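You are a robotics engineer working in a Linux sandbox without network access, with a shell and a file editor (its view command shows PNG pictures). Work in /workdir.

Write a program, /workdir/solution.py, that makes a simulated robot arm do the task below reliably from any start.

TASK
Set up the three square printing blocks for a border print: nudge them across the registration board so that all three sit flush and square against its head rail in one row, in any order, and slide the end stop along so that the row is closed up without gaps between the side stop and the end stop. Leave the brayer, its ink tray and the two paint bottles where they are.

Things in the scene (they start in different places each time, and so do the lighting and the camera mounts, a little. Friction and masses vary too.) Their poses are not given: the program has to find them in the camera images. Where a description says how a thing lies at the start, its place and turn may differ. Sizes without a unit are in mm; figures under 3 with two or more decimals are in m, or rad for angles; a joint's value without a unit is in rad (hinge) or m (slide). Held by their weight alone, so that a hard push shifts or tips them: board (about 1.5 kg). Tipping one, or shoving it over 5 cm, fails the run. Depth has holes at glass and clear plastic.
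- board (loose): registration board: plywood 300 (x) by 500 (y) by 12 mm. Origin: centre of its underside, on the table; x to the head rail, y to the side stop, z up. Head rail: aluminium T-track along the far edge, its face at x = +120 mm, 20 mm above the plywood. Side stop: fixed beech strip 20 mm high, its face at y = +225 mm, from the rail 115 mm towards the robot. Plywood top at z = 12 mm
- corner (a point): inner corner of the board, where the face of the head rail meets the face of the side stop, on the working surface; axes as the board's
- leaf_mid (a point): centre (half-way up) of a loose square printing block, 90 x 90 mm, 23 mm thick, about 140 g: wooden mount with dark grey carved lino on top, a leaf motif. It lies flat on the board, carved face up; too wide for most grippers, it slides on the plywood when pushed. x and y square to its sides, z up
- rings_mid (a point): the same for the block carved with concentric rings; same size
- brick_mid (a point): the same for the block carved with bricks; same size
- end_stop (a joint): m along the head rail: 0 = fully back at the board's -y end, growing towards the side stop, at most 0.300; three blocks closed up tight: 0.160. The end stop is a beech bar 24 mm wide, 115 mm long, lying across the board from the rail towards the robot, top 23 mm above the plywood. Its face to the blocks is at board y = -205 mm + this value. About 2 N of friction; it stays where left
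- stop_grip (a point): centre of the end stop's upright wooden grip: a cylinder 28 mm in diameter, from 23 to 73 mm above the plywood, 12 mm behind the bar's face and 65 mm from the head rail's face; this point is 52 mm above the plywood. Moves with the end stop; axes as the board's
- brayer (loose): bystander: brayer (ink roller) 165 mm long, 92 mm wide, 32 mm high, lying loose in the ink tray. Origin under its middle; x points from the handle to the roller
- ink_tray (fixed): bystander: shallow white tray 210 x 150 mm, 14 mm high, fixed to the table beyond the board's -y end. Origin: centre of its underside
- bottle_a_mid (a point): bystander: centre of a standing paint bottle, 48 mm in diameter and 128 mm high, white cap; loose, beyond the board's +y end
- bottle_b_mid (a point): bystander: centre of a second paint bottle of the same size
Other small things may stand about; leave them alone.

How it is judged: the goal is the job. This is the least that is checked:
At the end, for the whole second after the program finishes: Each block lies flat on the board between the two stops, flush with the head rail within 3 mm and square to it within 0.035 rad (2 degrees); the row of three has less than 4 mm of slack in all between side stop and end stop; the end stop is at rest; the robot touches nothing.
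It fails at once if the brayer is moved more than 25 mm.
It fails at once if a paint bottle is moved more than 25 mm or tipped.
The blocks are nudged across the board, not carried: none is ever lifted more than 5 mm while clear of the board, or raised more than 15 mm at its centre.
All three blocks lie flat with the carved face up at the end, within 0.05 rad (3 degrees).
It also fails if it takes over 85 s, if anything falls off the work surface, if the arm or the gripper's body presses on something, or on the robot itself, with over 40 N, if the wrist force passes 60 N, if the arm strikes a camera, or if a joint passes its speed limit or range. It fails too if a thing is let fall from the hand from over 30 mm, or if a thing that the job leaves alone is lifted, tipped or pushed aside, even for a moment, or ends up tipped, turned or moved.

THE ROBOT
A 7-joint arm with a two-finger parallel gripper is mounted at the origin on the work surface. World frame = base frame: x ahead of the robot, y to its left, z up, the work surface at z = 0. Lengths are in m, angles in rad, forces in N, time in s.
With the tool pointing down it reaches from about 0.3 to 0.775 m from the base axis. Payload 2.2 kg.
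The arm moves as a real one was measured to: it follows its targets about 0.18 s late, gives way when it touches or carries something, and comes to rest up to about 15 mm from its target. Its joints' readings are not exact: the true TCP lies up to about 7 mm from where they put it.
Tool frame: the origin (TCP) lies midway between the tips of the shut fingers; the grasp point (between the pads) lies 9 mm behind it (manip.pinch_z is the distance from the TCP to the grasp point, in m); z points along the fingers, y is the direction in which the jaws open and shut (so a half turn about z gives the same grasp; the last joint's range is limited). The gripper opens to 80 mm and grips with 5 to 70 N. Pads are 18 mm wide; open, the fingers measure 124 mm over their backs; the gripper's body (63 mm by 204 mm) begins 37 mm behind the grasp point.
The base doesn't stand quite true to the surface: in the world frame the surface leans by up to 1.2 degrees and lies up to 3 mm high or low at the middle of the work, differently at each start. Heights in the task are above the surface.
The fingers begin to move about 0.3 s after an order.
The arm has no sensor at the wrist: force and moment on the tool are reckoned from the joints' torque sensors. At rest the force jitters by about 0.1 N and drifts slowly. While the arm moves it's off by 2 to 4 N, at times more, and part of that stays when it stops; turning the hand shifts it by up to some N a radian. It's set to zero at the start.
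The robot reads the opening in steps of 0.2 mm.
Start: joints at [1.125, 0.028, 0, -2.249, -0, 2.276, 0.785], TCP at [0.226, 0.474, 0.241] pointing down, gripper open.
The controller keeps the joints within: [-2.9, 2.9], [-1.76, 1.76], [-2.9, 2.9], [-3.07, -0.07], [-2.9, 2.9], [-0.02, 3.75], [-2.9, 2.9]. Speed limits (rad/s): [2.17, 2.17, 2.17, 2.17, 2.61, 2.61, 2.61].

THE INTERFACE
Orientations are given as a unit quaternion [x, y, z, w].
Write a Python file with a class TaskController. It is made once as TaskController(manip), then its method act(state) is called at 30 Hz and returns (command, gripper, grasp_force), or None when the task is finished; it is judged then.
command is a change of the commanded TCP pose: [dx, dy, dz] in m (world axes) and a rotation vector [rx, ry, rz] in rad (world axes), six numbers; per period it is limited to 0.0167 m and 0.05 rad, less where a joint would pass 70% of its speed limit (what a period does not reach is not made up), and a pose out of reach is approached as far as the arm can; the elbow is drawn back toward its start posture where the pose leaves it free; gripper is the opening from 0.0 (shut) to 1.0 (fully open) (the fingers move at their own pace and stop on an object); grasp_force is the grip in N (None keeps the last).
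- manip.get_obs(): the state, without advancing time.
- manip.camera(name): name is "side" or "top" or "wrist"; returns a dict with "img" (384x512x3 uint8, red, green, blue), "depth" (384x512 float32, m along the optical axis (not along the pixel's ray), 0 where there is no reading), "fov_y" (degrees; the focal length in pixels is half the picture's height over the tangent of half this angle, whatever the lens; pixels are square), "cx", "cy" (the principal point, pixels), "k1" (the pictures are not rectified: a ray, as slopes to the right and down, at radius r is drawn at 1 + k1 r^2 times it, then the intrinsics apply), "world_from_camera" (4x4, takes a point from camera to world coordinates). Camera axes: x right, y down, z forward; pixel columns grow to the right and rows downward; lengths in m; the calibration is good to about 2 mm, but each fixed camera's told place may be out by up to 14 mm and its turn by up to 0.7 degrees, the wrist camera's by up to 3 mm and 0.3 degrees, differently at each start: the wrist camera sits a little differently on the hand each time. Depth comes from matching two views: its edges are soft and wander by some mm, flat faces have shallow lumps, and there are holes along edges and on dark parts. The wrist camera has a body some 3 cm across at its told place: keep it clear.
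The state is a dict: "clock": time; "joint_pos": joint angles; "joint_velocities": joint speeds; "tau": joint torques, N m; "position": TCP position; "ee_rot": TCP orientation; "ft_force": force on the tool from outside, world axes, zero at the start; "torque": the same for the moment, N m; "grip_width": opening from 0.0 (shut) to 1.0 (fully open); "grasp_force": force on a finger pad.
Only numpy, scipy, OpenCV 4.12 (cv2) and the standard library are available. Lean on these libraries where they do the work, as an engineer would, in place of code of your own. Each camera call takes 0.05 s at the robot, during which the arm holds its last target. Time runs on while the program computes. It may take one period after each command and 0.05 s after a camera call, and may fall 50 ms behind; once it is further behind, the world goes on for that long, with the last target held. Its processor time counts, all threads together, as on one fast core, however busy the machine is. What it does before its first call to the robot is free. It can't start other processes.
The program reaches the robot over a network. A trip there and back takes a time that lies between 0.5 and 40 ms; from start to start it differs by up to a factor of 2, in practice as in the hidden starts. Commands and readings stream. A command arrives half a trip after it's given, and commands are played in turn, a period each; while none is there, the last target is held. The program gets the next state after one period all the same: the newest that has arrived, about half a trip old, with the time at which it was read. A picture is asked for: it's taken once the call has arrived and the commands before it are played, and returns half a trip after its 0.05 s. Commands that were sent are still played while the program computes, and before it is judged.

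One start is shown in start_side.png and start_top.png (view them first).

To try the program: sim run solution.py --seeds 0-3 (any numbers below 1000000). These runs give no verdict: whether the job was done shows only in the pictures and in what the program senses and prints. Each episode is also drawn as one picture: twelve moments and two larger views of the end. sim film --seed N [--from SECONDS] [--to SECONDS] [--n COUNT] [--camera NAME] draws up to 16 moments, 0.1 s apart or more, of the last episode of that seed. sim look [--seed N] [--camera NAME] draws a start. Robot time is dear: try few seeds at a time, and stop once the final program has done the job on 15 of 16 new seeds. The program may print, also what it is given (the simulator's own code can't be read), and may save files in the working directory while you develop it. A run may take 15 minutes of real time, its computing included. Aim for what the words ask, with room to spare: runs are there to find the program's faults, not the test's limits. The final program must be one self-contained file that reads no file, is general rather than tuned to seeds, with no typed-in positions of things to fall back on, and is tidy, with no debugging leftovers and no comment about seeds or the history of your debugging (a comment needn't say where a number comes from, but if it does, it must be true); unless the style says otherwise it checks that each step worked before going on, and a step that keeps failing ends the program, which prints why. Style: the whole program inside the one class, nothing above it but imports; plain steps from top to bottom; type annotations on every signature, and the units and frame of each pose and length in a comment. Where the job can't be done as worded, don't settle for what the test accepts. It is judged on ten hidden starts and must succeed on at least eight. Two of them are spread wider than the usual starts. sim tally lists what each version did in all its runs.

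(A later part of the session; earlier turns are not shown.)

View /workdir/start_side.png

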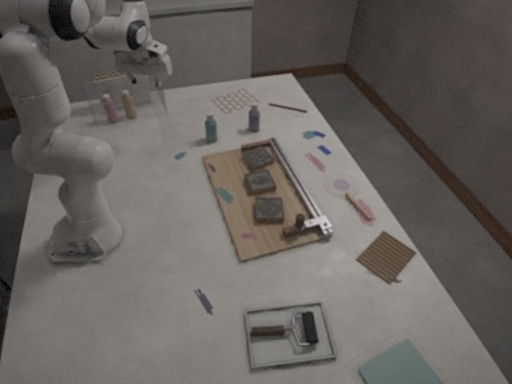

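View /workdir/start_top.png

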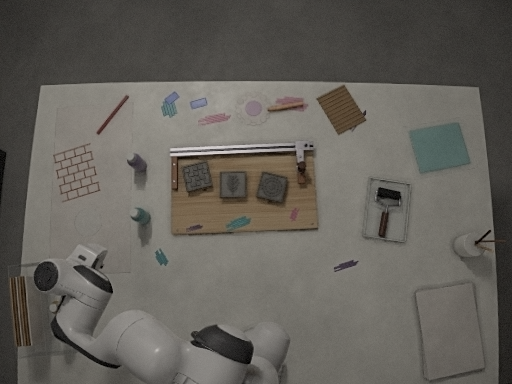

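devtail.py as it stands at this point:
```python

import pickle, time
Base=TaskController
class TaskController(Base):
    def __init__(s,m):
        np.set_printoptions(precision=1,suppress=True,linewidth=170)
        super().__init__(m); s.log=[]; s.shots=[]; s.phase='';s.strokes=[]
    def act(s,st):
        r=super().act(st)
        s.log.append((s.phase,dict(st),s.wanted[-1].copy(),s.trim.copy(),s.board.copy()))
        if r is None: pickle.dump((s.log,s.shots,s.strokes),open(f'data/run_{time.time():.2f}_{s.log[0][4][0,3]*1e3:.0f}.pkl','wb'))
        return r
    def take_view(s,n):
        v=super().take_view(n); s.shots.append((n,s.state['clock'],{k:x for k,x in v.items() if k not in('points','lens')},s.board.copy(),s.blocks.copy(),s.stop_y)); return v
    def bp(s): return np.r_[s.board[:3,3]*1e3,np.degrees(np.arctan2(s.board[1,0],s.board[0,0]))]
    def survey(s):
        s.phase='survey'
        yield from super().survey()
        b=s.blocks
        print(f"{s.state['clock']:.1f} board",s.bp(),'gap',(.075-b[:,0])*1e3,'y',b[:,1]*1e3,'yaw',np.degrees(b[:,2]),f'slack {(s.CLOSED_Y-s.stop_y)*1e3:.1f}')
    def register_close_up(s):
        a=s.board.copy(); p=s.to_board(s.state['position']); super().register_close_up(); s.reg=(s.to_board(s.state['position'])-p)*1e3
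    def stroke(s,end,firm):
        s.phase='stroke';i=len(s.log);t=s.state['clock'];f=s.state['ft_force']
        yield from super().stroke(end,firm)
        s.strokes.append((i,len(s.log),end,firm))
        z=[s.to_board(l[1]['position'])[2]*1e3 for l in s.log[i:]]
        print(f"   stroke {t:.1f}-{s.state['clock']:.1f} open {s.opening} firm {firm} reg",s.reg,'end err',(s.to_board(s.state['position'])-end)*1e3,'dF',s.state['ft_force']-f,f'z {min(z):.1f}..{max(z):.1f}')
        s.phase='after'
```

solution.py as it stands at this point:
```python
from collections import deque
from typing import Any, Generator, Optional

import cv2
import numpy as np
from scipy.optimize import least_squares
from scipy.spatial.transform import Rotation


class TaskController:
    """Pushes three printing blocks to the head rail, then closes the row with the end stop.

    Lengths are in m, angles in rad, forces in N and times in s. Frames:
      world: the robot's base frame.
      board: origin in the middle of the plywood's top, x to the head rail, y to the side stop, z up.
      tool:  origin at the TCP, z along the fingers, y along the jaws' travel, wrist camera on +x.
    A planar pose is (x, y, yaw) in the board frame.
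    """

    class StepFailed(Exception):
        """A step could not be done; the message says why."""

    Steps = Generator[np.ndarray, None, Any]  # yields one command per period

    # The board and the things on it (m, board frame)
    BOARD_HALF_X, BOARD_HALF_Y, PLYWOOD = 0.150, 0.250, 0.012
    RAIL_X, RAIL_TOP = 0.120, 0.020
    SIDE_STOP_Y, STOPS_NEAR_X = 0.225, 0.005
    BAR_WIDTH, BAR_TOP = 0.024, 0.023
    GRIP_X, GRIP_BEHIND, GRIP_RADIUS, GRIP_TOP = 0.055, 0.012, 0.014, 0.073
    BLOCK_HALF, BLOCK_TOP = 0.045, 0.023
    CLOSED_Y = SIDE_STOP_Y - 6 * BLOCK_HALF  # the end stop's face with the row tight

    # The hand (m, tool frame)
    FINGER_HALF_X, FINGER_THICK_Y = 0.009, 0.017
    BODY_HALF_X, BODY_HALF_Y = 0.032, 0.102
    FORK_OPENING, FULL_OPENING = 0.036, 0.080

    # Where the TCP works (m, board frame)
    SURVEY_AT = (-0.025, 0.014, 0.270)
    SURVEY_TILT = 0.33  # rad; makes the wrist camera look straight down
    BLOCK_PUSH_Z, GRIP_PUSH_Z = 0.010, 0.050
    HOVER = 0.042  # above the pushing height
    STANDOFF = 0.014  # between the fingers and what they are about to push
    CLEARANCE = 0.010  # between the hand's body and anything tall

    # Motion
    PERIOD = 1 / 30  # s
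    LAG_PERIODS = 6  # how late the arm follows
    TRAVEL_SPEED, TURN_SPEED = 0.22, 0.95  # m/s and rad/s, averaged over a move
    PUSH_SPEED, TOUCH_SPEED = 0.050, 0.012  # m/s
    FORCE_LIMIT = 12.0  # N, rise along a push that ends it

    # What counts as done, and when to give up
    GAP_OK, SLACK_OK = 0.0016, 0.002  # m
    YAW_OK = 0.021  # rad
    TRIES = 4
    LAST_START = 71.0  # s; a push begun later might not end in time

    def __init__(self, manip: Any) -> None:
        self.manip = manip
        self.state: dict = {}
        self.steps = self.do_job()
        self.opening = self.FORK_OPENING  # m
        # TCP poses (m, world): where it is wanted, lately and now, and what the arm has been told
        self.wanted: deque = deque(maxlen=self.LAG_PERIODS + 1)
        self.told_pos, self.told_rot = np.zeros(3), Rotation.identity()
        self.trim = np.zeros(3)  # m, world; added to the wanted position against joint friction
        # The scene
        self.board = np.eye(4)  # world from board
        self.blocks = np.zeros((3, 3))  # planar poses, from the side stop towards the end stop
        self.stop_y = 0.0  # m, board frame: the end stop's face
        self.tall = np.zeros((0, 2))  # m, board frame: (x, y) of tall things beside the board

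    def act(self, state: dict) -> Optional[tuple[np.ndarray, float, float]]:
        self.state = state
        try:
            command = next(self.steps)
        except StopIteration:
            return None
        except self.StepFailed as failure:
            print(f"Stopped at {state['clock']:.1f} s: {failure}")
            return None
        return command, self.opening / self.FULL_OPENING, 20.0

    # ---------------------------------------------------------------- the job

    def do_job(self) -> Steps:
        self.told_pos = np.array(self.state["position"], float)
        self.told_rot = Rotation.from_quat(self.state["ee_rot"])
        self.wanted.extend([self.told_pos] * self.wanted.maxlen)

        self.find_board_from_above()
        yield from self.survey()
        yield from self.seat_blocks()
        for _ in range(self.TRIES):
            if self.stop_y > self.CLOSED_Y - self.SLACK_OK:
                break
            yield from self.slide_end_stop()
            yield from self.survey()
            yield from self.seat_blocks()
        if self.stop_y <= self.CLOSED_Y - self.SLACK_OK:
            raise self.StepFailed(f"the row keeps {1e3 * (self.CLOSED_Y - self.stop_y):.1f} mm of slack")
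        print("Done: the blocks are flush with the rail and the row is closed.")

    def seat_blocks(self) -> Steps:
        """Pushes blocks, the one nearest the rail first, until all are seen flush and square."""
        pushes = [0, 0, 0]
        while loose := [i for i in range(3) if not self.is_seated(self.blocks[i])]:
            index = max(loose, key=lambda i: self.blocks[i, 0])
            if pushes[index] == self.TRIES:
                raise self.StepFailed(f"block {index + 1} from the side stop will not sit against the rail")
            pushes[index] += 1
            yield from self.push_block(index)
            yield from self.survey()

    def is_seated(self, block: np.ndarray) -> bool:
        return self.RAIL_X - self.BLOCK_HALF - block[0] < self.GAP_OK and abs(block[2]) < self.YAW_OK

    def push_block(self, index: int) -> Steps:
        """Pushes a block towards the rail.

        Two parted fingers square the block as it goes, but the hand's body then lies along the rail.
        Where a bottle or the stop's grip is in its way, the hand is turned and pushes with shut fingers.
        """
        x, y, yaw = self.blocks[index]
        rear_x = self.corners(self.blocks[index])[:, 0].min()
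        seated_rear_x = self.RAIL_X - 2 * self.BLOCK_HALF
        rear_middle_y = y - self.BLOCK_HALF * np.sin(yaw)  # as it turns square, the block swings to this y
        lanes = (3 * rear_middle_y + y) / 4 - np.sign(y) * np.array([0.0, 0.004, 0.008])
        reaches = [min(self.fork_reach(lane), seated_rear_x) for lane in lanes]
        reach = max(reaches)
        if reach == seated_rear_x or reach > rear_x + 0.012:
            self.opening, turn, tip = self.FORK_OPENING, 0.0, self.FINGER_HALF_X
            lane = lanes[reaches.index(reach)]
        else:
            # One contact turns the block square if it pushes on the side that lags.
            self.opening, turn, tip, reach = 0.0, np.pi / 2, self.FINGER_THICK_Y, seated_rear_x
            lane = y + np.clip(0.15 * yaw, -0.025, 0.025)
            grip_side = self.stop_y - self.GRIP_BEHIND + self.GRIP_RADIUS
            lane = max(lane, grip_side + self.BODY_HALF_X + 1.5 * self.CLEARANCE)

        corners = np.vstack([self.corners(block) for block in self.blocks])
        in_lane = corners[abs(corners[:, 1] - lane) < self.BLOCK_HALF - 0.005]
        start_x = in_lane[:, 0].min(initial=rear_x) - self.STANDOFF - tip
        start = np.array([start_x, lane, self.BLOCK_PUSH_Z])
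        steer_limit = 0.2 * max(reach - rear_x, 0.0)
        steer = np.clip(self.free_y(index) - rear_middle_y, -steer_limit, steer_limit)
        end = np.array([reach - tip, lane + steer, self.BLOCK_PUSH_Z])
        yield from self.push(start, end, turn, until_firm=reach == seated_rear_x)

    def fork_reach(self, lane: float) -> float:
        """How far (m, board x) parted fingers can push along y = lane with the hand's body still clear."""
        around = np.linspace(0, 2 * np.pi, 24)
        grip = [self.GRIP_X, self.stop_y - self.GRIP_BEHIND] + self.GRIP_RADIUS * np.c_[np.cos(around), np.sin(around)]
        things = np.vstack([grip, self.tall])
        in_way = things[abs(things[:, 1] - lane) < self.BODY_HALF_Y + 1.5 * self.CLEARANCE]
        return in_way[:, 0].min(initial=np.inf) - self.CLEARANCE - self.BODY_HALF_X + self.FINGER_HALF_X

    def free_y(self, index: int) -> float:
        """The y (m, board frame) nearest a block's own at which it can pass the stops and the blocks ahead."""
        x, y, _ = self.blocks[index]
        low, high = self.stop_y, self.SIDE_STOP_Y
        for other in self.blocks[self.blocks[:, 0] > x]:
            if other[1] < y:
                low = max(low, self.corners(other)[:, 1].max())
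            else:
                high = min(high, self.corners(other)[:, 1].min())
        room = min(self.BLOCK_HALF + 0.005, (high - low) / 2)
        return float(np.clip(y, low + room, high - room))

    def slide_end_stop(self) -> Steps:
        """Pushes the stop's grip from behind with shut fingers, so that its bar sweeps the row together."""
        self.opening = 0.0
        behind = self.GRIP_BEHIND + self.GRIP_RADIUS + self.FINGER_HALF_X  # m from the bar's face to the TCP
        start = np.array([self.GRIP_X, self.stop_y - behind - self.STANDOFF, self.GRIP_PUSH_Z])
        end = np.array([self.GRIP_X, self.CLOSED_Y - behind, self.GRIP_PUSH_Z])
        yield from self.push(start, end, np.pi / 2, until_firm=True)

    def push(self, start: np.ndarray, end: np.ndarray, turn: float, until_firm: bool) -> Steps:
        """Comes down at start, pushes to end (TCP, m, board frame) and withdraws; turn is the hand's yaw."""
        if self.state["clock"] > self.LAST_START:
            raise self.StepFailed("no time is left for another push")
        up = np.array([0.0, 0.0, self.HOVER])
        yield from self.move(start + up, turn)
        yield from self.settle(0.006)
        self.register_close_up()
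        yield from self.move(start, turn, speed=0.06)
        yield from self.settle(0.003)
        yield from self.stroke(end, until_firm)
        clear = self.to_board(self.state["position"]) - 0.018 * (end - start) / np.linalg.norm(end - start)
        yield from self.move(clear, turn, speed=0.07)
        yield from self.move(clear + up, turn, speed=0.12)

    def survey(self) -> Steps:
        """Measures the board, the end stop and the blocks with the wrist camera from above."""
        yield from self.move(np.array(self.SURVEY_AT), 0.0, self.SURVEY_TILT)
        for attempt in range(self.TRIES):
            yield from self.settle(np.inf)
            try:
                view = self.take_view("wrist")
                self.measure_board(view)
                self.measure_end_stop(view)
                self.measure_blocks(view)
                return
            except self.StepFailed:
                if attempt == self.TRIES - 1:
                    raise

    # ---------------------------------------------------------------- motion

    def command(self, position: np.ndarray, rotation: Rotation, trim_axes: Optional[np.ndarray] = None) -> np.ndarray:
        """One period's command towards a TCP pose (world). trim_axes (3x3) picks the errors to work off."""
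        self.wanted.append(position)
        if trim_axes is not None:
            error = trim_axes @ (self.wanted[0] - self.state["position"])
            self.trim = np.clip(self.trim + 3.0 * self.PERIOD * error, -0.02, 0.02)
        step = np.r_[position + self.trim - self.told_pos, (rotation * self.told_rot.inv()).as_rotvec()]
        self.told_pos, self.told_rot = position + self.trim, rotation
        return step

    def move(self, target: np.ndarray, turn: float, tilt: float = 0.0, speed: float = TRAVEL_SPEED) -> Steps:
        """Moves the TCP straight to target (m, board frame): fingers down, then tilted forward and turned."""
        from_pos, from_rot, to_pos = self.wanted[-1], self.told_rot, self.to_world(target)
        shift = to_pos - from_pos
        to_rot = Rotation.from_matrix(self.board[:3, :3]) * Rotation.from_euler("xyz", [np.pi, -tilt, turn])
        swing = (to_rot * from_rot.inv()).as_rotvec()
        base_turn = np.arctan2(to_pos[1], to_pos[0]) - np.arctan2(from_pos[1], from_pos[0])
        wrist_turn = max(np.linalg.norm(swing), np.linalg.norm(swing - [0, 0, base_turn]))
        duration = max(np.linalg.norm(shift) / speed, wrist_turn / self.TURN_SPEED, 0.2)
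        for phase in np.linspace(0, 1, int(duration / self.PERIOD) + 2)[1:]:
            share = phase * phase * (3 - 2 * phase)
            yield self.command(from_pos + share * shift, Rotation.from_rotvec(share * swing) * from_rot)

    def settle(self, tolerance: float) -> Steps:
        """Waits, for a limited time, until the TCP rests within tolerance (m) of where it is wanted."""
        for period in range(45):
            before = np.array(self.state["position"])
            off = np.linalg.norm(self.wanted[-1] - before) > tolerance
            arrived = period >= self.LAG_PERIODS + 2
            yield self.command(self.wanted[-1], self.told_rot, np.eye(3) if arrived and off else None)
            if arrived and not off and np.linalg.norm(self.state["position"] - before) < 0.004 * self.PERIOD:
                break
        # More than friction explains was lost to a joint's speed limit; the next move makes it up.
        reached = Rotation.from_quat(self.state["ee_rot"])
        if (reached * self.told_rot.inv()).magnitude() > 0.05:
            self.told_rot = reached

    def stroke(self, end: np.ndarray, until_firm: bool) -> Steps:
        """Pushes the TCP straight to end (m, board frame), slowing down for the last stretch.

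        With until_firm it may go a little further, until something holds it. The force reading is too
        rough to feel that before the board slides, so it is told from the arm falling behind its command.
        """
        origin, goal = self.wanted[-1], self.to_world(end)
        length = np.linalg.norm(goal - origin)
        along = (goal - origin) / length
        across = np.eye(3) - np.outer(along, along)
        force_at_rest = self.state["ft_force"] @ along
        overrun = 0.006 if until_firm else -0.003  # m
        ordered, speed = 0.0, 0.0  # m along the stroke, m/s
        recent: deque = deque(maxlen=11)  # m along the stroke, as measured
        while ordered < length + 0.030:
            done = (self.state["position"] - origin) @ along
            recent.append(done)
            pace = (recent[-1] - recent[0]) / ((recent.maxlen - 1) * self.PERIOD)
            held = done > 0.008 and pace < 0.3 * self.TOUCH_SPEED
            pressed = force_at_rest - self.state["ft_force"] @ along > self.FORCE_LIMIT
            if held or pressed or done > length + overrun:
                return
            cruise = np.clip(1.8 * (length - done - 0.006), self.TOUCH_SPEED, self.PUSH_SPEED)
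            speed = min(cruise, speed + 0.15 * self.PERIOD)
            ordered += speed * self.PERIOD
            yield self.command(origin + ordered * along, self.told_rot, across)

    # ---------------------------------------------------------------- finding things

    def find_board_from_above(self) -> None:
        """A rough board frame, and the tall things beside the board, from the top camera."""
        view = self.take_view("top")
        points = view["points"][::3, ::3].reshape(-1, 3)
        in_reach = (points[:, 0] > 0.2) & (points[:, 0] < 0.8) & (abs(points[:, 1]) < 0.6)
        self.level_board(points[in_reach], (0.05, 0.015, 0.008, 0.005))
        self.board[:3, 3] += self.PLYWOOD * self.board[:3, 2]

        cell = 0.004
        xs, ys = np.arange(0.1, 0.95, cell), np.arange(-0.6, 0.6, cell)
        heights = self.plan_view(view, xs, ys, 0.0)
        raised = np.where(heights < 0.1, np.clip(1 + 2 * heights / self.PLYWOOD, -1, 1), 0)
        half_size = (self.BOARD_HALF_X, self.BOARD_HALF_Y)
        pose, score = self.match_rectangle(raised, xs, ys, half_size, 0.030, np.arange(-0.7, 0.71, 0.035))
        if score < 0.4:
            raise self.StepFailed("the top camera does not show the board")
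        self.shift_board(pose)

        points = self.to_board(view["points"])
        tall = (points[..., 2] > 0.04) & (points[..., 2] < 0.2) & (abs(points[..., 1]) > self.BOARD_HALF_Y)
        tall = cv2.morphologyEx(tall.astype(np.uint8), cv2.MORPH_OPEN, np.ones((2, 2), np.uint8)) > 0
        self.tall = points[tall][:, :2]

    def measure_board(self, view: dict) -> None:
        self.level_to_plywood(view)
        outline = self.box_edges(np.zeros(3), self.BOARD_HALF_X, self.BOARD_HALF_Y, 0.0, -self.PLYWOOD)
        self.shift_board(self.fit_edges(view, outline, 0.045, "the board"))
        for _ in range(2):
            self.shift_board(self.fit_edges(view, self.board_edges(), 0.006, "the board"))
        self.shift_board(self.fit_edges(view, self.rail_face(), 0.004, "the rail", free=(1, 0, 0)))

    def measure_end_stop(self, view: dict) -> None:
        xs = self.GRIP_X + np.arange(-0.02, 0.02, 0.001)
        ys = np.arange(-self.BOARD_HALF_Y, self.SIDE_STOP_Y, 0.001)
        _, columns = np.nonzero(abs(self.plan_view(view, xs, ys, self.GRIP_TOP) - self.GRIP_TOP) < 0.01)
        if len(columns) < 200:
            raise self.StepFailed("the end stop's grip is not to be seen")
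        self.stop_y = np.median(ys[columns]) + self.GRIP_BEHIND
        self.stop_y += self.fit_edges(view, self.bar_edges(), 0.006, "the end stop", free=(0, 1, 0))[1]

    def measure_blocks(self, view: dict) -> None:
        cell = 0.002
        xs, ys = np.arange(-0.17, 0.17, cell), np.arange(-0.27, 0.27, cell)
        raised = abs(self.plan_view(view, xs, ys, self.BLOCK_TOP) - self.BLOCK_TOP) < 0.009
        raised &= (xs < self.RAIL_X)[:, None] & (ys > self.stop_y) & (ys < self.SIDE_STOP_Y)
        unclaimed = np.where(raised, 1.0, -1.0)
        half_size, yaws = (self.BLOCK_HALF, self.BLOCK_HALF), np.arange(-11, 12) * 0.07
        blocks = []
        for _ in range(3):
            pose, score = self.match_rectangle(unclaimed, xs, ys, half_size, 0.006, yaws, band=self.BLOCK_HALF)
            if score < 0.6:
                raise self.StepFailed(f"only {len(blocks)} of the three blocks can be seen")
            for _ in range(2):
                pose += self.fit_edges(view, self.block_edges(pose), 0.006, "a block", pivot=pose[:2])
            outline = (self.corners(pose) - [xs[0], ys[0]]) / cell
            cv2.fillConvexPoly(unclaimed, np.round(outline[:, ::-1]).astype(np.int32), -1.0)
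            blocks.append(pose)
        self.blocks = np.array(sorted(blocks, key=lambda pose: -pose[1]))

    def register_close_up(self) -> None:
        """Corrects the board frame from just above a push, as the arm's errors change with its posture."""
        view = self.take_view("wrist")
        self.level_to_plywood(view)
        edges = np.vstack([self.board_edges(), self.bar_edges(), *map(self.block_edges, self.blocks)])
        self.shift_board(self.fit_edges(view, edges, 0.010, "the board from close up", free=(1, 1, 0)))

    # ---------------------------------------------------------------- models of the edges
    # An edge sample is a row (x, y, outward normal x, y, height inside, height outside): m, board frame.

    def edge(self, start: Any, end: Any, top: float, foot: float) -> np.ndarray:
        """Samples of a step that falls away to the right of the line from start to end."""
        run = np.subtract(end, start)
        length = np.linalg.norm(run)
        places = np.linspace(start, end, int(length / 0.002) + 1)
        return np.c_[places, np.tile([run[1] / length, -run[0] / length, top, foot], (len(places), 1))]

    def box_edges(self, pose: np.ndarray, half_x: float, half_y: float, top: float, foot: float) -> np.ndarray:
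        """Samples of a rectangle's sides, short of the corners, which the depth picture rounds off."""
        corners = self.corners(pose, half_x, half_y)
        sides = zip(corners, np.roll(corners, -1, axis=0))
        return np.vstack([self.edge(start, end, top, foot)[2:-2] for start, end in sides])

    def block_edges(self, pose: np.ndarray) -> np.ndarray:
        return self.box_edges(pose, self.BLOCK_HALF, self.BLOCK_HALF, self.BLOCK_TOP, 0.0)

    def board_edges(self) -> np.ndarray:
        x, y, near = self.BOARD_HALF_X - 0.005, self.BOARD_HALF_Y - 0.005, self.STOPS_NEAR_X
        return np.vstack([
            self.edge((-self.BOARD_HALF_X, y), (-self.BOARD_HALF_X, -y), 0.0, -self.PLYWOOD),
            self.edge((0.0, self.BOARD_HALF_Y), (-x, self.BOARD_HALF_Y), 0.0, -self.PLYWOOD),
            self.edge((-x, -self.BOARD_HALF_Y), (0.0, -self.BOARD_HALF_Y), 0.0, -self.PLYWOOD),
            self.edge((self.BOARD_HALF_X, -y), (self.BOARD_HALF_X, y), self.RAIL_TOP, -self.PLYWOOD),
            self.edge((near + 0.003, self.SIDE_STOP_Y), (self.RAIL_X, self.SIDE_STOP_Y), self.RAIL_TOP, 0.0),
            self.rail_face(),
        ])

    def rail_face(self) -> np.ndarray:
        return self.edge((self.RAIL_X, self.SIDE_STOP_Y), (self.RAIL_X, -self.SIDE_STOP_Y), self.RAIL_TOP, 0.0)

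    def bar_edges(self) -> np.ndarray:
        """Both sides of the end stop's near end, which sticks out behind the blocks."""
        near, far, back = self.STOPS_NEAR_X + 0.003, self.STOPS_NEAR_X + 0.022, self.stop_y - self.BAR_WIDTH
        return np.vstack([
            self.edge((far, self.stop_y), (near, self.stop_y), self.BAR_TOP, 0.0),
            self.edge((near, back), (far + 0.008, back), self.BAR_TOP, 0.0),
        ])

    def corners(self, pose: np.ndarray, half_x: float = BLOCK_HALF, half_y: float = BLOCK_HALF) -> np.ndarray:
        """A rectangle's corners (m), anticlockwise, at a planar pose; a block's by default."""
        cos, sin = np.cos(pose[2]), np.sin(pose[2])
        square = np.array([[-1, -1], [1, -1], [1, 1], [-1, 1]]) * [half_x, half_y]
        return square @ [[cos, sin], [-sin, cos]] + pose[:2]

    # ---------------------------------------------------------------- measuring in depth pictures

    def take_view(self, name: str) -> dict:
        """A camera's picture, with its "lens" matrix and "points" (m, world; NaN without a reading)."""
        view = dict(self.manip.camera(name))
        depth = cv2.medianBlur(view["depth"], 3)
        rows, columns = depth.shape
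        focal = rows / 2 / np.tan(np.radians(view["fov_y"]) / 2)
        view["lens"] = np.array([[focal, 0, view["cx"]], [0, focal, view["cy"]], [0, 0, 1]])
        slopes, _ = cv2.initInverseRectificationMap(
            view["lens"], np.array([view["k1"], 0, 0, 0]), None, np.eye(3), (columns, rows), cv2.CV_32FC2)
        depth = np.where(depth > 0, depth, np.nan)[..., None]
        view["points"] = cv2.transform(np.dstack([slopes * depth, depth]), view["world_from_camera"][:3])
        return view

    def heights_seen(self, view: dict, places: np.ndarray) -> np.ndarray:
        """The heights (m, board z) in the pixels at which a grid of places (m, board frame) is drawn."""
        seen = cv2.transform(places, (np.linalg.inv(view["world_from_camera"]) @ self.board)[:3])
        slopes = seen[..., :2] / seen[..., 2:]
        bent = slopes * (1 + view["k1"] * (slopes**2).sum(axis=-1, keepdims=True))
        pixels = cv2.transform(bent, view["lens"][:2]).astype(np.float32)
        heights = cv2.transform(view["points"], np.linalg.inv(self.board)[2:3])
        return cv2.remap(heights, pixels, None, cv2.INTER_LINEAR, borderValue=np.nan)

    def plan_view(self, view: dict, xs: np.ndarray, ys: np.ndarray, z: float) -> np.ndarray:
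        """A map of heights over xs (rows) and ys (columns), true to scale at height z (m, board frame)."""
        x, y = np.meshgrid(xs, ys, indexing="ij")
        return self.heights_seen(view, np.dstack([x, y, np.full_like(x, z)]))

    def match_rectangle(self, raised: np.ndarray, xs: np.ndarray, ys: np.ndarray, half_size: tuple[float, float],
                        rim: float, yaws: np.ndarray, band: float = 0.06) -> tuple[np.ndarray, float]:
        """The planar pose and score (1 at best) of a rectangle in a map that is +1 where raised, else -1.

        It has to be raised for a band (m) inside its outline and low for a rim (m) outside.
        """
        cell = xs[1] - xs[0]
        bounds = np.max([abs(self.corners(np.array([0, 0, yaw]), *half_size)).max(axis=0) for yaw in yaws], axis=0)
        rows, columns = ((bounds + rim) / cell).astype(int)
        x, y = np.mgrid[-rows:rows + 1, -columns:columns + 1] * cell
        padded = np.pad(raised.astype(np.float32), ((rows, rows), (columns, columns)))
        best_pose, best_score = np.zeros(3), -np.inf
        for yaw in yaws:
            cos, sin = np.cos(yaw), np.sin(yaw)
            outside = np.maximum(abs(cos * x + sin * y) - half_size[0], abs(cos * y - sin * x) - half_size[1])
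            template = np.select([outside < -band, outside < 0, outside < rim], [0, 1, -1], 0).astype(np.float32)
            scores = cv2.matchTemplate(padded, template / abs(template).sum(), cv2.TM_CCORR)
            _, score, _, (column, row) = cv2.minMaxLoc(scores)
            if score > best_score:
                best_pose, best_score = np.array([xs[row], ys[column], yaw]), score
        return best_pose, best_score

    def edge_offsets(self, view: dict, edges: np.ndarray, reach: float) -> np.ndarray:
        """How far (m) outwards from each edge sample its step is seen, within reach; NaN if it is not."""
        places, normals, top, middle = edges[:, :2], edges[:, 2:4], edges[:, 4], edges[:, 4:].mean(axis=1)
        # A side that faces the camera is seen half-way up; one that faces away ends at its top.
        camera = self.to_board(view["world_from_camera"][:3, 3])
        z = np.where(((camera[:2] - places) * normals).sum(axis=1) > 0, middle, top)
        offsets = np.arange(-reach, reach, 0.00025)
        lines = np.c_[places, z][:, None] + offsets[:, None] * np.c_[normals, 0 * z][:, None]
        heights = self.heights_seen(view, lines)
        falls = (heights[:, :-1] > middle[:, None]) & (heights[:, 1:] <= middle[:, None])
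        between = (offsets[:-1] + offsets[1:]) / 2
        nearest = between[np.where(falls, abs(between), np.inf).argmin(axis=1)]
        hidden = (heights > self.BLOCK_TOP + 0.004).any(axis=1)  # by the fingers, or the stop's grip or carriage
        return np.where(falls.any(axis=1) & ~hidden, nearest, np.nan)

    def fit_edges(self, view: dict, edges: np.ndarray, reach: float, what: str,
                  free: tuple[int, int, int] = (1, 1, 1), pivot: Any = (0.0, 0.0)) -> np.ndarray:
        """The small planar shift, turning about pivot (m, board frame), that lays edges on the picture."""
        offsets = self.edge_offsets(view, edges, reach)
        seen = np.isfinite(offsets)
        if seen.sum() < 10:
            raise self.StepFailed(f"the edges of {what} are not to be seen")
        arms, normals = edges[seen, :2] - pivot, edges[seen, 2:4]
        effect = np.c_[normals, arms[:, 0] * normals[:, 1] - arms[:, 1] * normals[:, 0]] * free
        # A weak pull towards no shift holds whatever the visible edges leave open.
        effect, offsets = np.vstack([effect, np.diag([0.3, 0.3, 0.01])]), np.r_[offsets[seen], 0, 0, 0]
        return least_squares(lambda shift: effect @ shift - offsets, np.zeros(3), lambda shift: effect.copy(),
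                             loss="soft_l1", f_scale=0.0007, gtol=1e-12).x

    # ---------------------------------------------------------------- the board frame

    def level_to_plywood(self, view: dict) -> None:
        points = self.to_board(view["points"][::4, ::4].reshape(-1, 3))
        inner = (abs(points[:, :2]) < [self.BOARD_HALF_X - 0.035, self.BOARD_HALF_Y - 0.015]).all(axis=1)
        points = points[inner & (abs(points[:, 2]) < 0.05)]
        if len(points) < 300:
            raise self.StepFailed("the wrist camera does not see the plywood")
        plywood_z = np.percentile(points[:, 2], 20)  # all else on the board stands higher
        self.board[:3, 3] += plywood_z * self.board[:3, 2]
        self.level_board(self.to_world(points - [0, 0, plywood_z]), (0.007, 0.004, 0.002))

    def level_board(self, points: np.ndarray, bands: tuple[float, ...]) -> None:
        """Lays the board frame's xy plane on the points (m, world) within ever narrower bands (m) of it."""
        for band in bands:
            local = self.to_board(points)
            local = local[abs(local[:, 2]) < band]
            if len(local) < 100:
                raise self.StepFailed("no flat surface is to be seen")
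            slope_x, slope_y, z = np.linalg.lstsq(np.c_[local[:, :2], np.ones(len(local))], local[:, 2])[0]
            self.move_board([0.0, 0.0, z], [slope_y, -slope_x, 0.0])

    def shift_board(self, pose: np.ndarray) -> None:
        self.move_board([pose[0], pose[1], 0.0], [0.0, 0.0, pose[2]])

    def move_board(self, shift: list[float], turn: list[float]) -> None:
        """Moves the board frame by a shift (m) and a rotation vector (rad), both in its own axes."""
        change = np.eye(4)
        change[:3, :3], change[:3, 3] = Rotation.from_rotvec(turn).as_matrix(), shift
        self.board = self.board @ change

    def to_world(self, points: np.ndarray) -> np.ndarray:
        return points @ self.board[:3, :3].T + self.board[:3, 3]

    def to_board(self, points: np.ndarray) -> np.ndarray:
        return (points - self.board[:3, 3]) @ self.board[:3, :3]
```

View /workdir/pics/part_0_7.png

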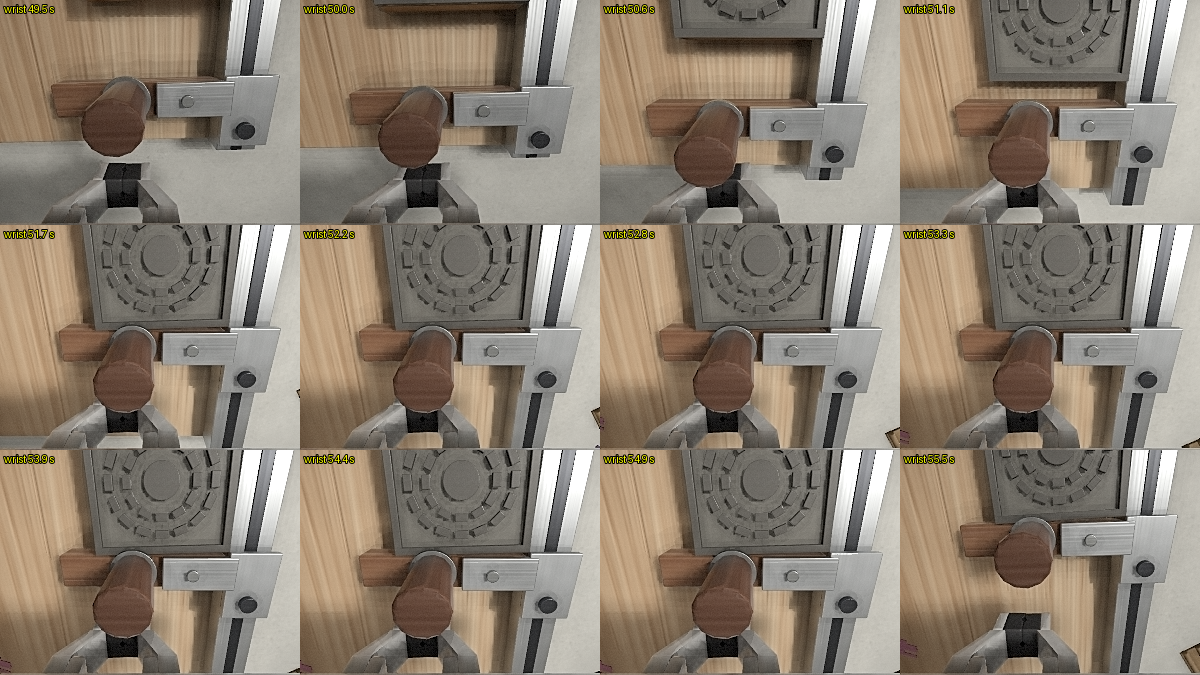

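```bash
cd /workdir; cat > an4.py <<'E'
import pickle,glob,numpy as np,sys,cv2
from solution import TaskController as T
class M:
    def camera(s,n): return s.v
m=M();c=T(m);ims=[]
for a in sys.argv[1:]:
    f,k=a.split(':');log,shots,strokes=pickle.load(open(sorted(glob.glob(f'data/run*{f}*'))[-1],'rb'))
    n,t,v,B,bl,sy=shots[int(k)]
    m.v=v;c.board=B.copy();v=c.take_view('wrist')
    c.blocks=bl;c.stop_y=sy;c.register_close_up()
    P=c.to_board(v['points']);
    z=cv2.applyColorMap(np.nan_to_num(np.clip((P[...,2]-.012)/.022*255,0,255)).astype('u1'),cv2.COLORMAP_TURBO)
    Q=P.reshape(-1,3)*1e3;Q=Q[np.isfinite(Q[:,0])];Q=Q[(Q[:,2]>25.5)&(Q[:,2]<33)&(Q[:,0]>80)]
    pl=np.zeros((768,400,3),'u1');u=((sy*1e3+10-Q[:,1])*6).astype(int);w=((165-Q[:,0])*6).astype(int);ok=(u>=0)&(u<400)&(w>=0)&(w<768);pl[w[ok],u[ok]]=255;pl[270,:]=(0,255,0);pl[:,60]=(0,255,0)
    ims.append(np.hstack([cv2.resize(np.hstack([cv2.convertScaleAbs(v['img'][...,::-1],alpha=1.4)[:,200:],z[:,200:]]),None,fx=2,fy=2,interpolation=cv2.INTER_CUBIC),pl]))
cv2.imwrite('m.png',np.vstack(ims))
E
python3 an4.py _556:12 _556:14
```

View /workdir/m.png

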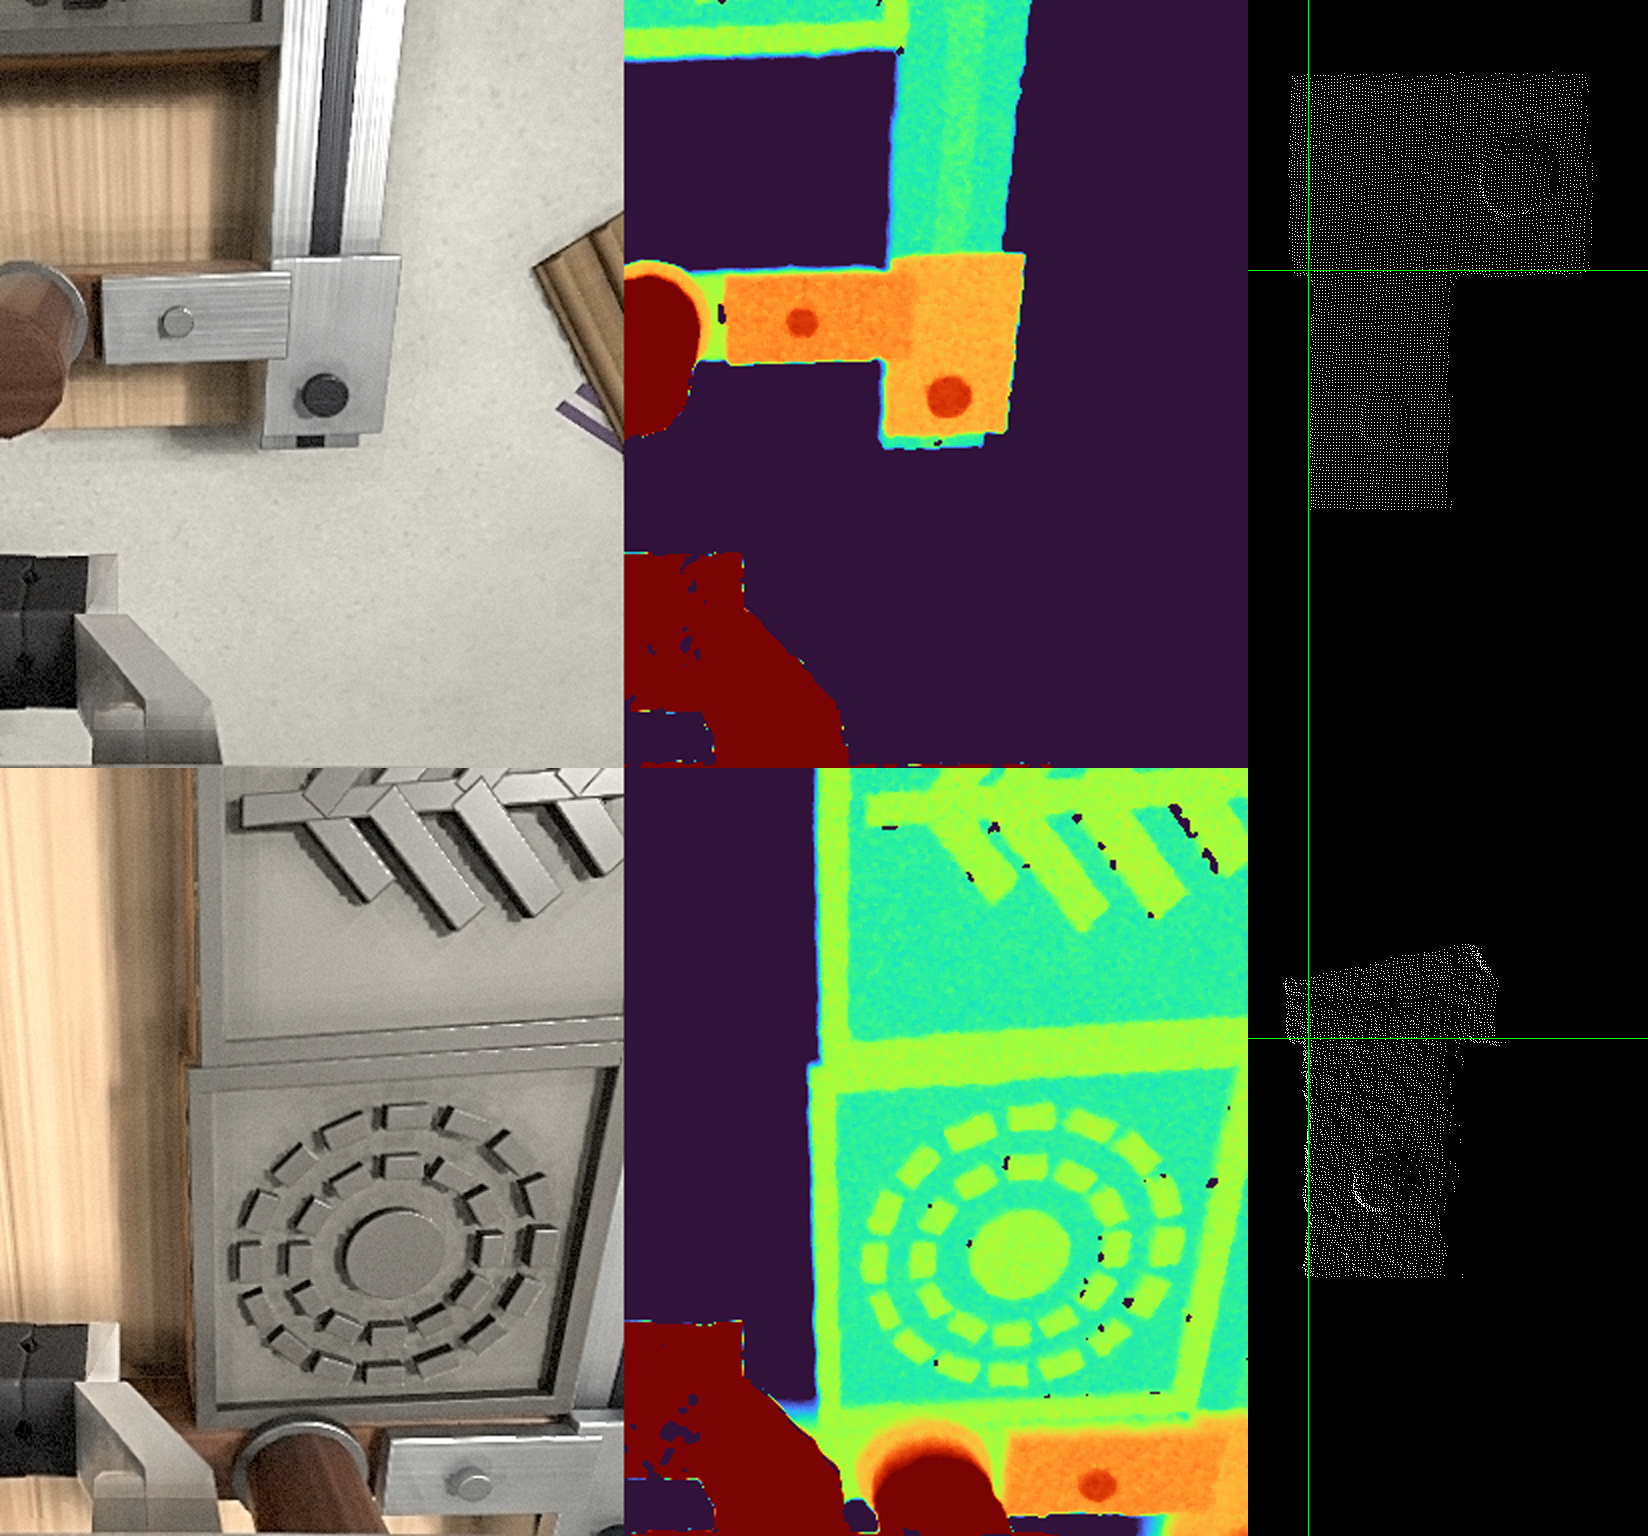

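```bash
cd /workdir; python3 - <<'E'
s=open('solution.py').read()
def r(a,b):
    global s
    assert s.count(a)==1,a
    s=s.replace(a,b)
def between(a,b,new):
    global s
    i=s.index(a);j=s.index(b,i);s=s[:i]+new+s[j:]
r('''    """Pushes three printing blocks to the head rail, then closes the row with the end stop.
''','''    """Pushes three printing blocks to the head rail and closes the row with the end stop.

    The end stop's carriage juts a little past both its bar and the rail's face. It would catch the
    corner of a block that is already flush and skew the row, so the block next to the end stop waits
    short of the rail until the row is closed. The wrist camera checks the result of every push.
''')
between("        self.find_board_from_above()\n","    def push_block",'''        self.find_board_from_above()
        yield from self.survey()
        yield from self.place_blocks(last_waits=True)
        for _ in range(self.TRIES):
            yield from self.slide_end_stop()
            yield from self.survey()
            if self.slack() < self.NEARLY_CLOSED:
                yield from self.place_blocks(last_waits=False)
            if self.slack() < self.SLACK_OK:
                print("Done: the blocks are flush with the rail and the row is closed.")
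                return
        raise self.StepFailed(f"the row keeps {1e3 * self.slack():.1f} mm of slack")

    def slack(self) -> float:
        """The room (m) left over between the two stops."""
        return self.CLOSED_Y - self.stop_y

    def place_blocks(self, last_waits: bool) -> Steps:
        """Pushes blocks, the one nearest the rail first, until all are seen in place."""
        waits = [False, False, last_waits]
        pushes = [0, 0, 0]
        while astray := [i for i in range(3) if not self.is_in_place(i, waits[i], final=not last_waits)]:
            index = max(astray, key=lambda i: self.blocks[i, 0])
            if pushes[index] == self.TRIES:
                raise self.StepFailed(f"block {index + 1} from the side stop will not go into place")
            pushes[index] += 1
            yield from self.push_block(index, self.WAITING_GAP if waits[index] else 0.0)
            yield from self.survey()

    def is_in_place(self, index: int, waits: bool, final: bool) -> bool:
        gap_ok, yaw_ok = self.WAITING_OK if waits else self.FINAL_OK if final else self.SEATED_OK
        x, _, yaw = self.blocks[index]
        return self.RAIL_X - self.BLOCK_HALF - x < gap_ok and abs(yaw) < yaw_ok

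''')
r('''index: int) -> Steps:
        """Pushes a block towards the rail.''','''index: int, gap: float) -> Steps:
        """Pushes a block towards the rail, until it is gap (m) away from it.''')
r("        x, y, yaw = self.blocks[index]\n        rear_x","        _, y, yaw = self.blocks[index]\n        rear_x")
r("seated_rear_x = self.RAIL_X - 2 * self.BLOCK_HALF","seated_rear_x = self.RAIL_X - 2 * self.BLOCK_HALF - gap")
r("until_firm=reach == seated_rear_x","until_firm=gap == 0 and reach == seated_rear_x")
s=s.replace("seated_rear_x","goal_x")
between("    GAP_OK, SLACK_OK","    TRIES","""    WAITING_GAP = 0.012  # m between the rail and the block that waits
    WAITING_OK = (0.028, 0.20)  # a block's gap to the rail (m) and its yaw (rad): while it waits,
    SEATED_OK = (0.0025, 0.04)  # before the end stop squares the row,
    FINAL_OK = (0.002, 0.021)  # and at the end
    NEARLY_CLOSED, SLACK_OK = 0.010, 0.002  # m of slack
    BOARD_SHIFT_OK = 0.025  # m
""")
r("LAST_START = 71.0","LAST_START = 73.0")
r("FINGER_HALF_X, FINGER_THICK_Y = 0.009, 0.017","FINGER_HALF_X, FINGER_THICK_Y = 0.010, 0.017\n    FINGER_SEAM_X = 0.007  # where a round thing touches the shut fingers, in the groove between them")
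r("self.GRIP_RADIUS + self.FINGER_HALF_X  # m","self.GRIP_RADIUS + self.FINGER_SEAM_X  # m")
r("self.stop_y - behind - self.STANDOFF,","self.stop_y - behind - self.STANDOFF - 0.003,")
r("""        # TCP poses (m, world): where it is wanted, lately and now, and what the arm has been told
""","""        # TCP poses (position in m, rotation; world): wanted, lately and now, and as told to the arm
""")
r("""        self.trim = np.zeros(3)  # m, world; added to the wanted position against joint friction
""","""        self.trim, self.yaw_trim = np.zeros(3), 0.0  # m and rad, world; added against joint friction
""")
r("""        self.blocks = np.zeros((3, 3))""","""        self.first_centre: Optional[np.ndarray] = None  # m, world: the board's origin as first surveyed
        self.blocks = np.zeros((3, 3))""")
r("self.wanted.extend([self.told_pos] * ","self.wanted.extend([(self.told_pos, self.told_rot)] * ")
r("""            raise self.StepFailed("no time is left for another push")
""","""            raise self.StepFailed("no time is left for another push")
        if np.linalg.norm(self.board[:3, 3] - self.first_centre) > self.BOARD_SHIFT_OK:
            raise self.StepFailed("the board slides away under the pushes")
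""")
r("""        self.first_centre: Optional[np.ndarray] = None""","""        self.first_centre = np.zeros(3)""")
r("""        yield from self.survey()
        yield from self.place_blocks(last_waits=True)""","""        yield from self.survey()
        self.first_centre = self.board[:3, 3].copy()
        yield from self.place_blocks(last_waits=True)""")
between("        self.wanted.append(position)","    def move(",'''        self.wanted.append((position, rotation))
        if trim_axes is not None:
            due_pos, due_rot = self.wanted[0]
            error = trim_axes @ (due_pos - self.state["position"])
            yaw_error = (due_rot * Rotation.from_quat(self.state["ee_rot"]).inv()).as_rotvec()[2]
            self.trim = np.clip(self.trim + self.TRIM_GAIN * error, -0.025, 0.025)
            self.yaw_trim = np.clip(self.yaw_trim + self.TRIM_GAIN * yaw_error, -0.15, 0.15)
        next_pos, next_rot = position + self.trim, Rotation.from_rotvec([0, 0, self.yaw_trim]) * rotation
        step = np.r_[next_pos - self.told_pos, (next_rot * self.told_rot.inv()).as_rotvec()]
        self.told_pos, self.told_rot = next_pos, next_rot
        return step

''')
r("    TRAVEL_SPEED, TURN","    TRIM_GAIN = 0.1  # share of the tracking error worked off per period\n    TRAVEL_SPEED, TURN")
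r("from_pos, from_rot, to_pos = self.wanted[-1], self.told_rot, self.to_world(target)","(from_pos, from_rot), to_pos = self.wanted[-1], self.to_world(target)")
between("        for period in range(45):","    def stroke",'''        position, rotation = self.wanted[-1]
        for period in range(45):
            before = np.array(self.state["position"])
            off = np.linalg.norm(position - before) > tolerance
            arrived = period >= self.LAG_PERIODS + 2
            yield self.command(position, rotation, np.eye(3) if arrived and off else None)
            if arrived and not off and np.linalg.norm(self.state["position"] - before) < 0.004 * self.PERIOD:
                return

''')
r("origin, goal = self.wanted[-1], self.to_world(end)","(origin, rotation), goal = self.wanted[-1], self.to_world(end)")
r("ordered * along, self.told_rot, across","ordered * along, rotation, across")
r("overrun = 0.006 if","overrun = 0.005 if")
between("        recent: deque","            pressed =",'''        track: list[float] = []  # m along the stroke, as measured each period
        while ordered < length + 0.040:
            done = (self.state["position"] - origin) @ along
            track.append(done)
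            patience = 9 if done > length - 0.006 else 20  # periods; short of the end it may only be sticking
            gained = done - track[max(len(track) - 1 - patience, 0)]
            held = done > 0.008 and gained < 0.3 * self.TOUCH_SPEED * patience * self.PERIOD
''')
open('solution.py','w').write(s)
E
sed -i 's/s.wanted\[-1\].copy()/s.wanted[-1][0].copy()/' devtail.py
sed -i "s|f'z {min(z):.1f}..{max(z):.1f}')|f'z {min(z):.1f}..{max(z):.1f}','yawerr %.1f'%np.degrees((Rotation.from_quat(s.state['ee_rot'])*s.wanted[-1][1].inv()).as_rotvec()[2]))|" devtail.py
cat solution.py devtail.py > dev.py; sim run dev.py --seeds 2,9,7
```

```text
seed 2: ran (51.9 s, 0.41 s of it while the program computed)
  peaks (forces smoothed over 0.04 s; joint_speed as a share of its limit): {'wrist_N': 11.05, 'joint_speed': 0.65}
  printed:
    2.4 board [432.7  63.8  13.5  -8.4] gap [52.3 70.8 62.2] y [162.2  33.2 -95.4] yaw [  4.2 -15.3 -12.1] slack 140.0
       stroke 6.0-9.0 open 0.036 firm True reg [ 3.8 -2.7 -1.8] end err [ 1.8 -0.2  0.1] dF [-0.4 -1.8 -1.7] z 9.3..12.7 yawerr 0.1
    11.5 board [432.3  64.4  13.8  -8.4] gap [ 1.1 70.9 62.3] y [158.8  33.1 -95.4] yaw [ -0.7 -15.4 -12. ] slack 139.5
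       stroke 14.7-16.8 open 0.036 firm False reg [ 3.4 -1.5 -0.4] end err [-2.9 -0.1 -0.4] dF [-2.9 -2.1 -1.2] z 9.6..12.1 yawerr -0.1
    19.2 board [432.2  64.1  13.8  -8.4] gap [ 0.8 70.9 24.5] y [158.5  32.8 -94.9] yaw [  0.1 -15.4  -0. ] slack 140.0
       stroke 22.5-26.0 open 0.036 firm True reg [ 3.6 -3.2 -1. ] end err [ 1.9 -0.8 -0.2] dF [-2.2  0.9  0.9] z 9.3..12.4 yawerr 0.1
    28.3 board [432.   64.   13.9  -8.4] gap [ 0.8  0.6 24.1] y [158.6  32.7 -94.7] yaw [-0.4 -0.3 -0.3] slack 139.8
       stroke 32.9-38.0 open 0.0 firm True reg [1.5 2.2 2.3] end err [-1.   2.7  1.3] dF [ 2.7 -7.7  5.1] z 47.6..51.7 yawerr -0.1
    41.3 board [431.4  63.7  14.1  -8.4] gap [ 0.4  0.8 24.5] y [180.   89.8  -0.3] yaw [-1.   0.2 -0.1] slack -0.1
       stroke 45.4-47.5 open 0.0 firm True reg [ 0.  -2.   0.2] end err [-0.7  0.2  0.8] dF [-7.1 -1.5  8.6] z 10.1..12.1 yawerr 0.1
    50.5 board [431.4  64.   13.8  -8.4] gap [1.1 0.6 1.6] y [180.  90.  -0.] yaw [ 0.1 -0.3  0.1] slack -0.1
    Done: the blocks are flush with the rail and the row is closed.
seed 9: ran (51.6 s, 0.25 s of it while the program computed)
  peaks (forces smoothed over 0.04 s; joint_speed as a share of its limit): {'wrist_N': 6.1, 'joint_speed': 0.58}
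  printed:
    2.9 board [499.8   4.4  16.    5.9] gap [45.7 84.2 85.3] y [163.7  30.3 -92.9] yaw [ 14.5 -14.9   9.6] slack 138.5
       stroke 6.4-9.1 open 0.036 firm True reg [ 1.3 -4.1 -0.9] end err [-1.2  0.3 -0.1] dF [-2.6  0.9  1.5] z 9.4..12.6 yawerr -0.3
    11.5 board [499.2   3.8  16.1   5.9] gap [ 0.4 83.8 85. ] y [160.2  30.4 -92.8] yaw [ -0.3 -15.1   9.6] slack 138.3
       stroke 14.4-17.9 open 0.036 firm True reg [ 1.6 -4.3  0. ] end err [-0.7 -0.1 -0.2] dF [-5.4  1.2  4. ] z 9.5..12.0 yawerr 0.1
    20.2 board [499.4   4.2  16.1   5.9] gap [ 0.3  0.6 85.3] y [159.7  32.5 -92.8] yaw [ 0.2 -0.3  9.8] slack 138.9
       stroke 23.3-25.9 open 0.036 firm False reg [ 2.6 -2.8  1.6] end err [-2.9 -0.  -0.2] dF [-1.3 -2.7 -1.2] z 9.5..12.1 yawerr -0.1
    28.2 board [499.3   3.9  16.2   5.9] gap [ 0.5  0.7 22.1] y [160.1  32.7 -92.1] yaw [-0.  -0.4  0.1] slack 137.9
       stroke 32.7-37.9 open 0.0 firm True reg [ 3.3 -1.8  4.9] end err [1.8 5.1 0.6] dF [ 2.5 -5.1 -0.4] z 46.0..51.0 yawerr -0.0
    41.1 board [500.8   8.9  16.1   6.6] gap [ 1.   0.9 22.3] y [180.   90.4   0.1] yaw [-0.7 -0.  -0.4] slack -0.5
       stroke 45.2-47.2 open 0.0 firm True reg [ 0.1 -6.3  1.4] end err [-1.8 -1.1 -0.4] dF [-2.6 -0.9  3.4] z 9.5..12.1 yawerr -0.2
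    50.2 board [500.7   9.9  16.1   6.6] gap [0.2 0.1 1.7] y [180.  90.   0.] yaw [ 0.3  0.2 -0.5] slack -0.1
    Done: the blocks are flush with the rail and the row is closed.
seed 7: ran (69.03 s, 0.28 s of it while the program computed)
  peaks (forces smoothed over 0.04 s; joint_speed as a share of its limit): {'wrist_N': 8.36, 'joint_speed': 0.57}
  printed:
    3.4 board [553.8 -71.1  16.1  -4.5] gap [36.8 45.  37.7] y [159.2  26.2 -99.3] yaw [-14.9   4.6   0.5] slack 151.2
       stroke 7.4-10.0 open 0.036 firm True reg [ 0.8 -3.6 -2.1] end err [ 0.3  0.1 -0.3] dF [-3.7 -0.1 -0.1] z 9.6..11.0 yawerr 0.0
    12.4 board [553.6 -71.3  16.1  -4.5] gap [ 0.4 44.9 38. ] y [165.7  25.9 -99.6] yaw [-0.   4.5  0.5] slack 151.0
       stroke 15.6-17.2 open 0.036 firm False reg [ 2.7 -2.5  1.4] end err [-2.9 -0.1  0. ] dF [-0.4 -0.  -0.6] z 9.4..12.0 yawerr -0.1
    19.5 board [553.5 -71.6  16.2  -4.5] gap [ 0.7 45.1 23. ] y [166.1  26.2 -98.9] yaw [-0.8  4.5 -0.1] slack 150.4
       stroke 22.5-25.0 open 0.036 firm True reg [ 1.3 -3.6 -0.1] end err [-0.2  0.  -0.8] dF [-2.1 -1.1  1.3] z 8.9..12.0 yawerr 0.0
    27.3 board [553.7 -71.2  16.2  -4.5] gap [ 0.8  1.1 22.9] y [165.8  25.4 -99.3] yaw [-0.3 -0.4  0.2] slack 151.3
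       stroke 32.0-37.1 open 0.0 firm True reg [5.5 0.2 3.8] end err [ 0.  -0.1  0.7] dF [-3.1 -6.6  3.7] z 48.1..51.3 yawerr -0.1
    40.4 board [553.2 -71.6  16.2  -4.4] gap [-0.2  0.6 22.9] y [180.   90.   -0.1] yaw [-1.   0.2 -0.6] slack -0.1
       stroke 44.5-46.8 open 0.0 firm True reg [ 1.6 -3.1  0.3] end err [0.6 0.1 0.8] dF [-7.5  0.3  2.2] z 10.7..11.8 yawerr 0.4
    49.8 board [553.9 -71.7  16.2  -4.7] gap [1.9 1.7 2.1] y [180.  90.  -0.] yaw [0.2 0.3 0.3] slack -0.6
       stroke 54.8-56.3 open 0.0 firm True reg [ 1.6 -0.   0.4] end err [-0.6 -0.8 -0.3] dF [-1.1 -0.5 -0.4] z 9.1..10.4 yawerr 0.4
    59.1 board [553.8 -72.2  16.2  -4.6] gap [1.2 1.4 2.4] y [180.  88.  -2.] yaw [-0.1 -0.2  0.3] slack -0.8
       stroke 63.1-64.7 open 0.0 firm True reg [ 1.5 -1.1  0.3] end err [-0.7 -0.2 -0.6] dF [-2.7 -0.4 -1.2] z 9.2..12.1 yawerr 0.1
    67.6 board [553.5 -71.8  16.1  -4.5] gap [0.8 1.2 1.8] y [180.  90.   0.] yaw [-0.2 -0.4  0.3] slack -0.1
    Done: the blocks are flush with the rail and the row is closed.
seed 2 drawn, picture: /workdir/pics/film_9_2.png
seed 7 drawn, picture: /workdir/pics/film_9_7.png
seed 9 drawn, picture: /workdir/pics/film_9_9.png
3 run
```

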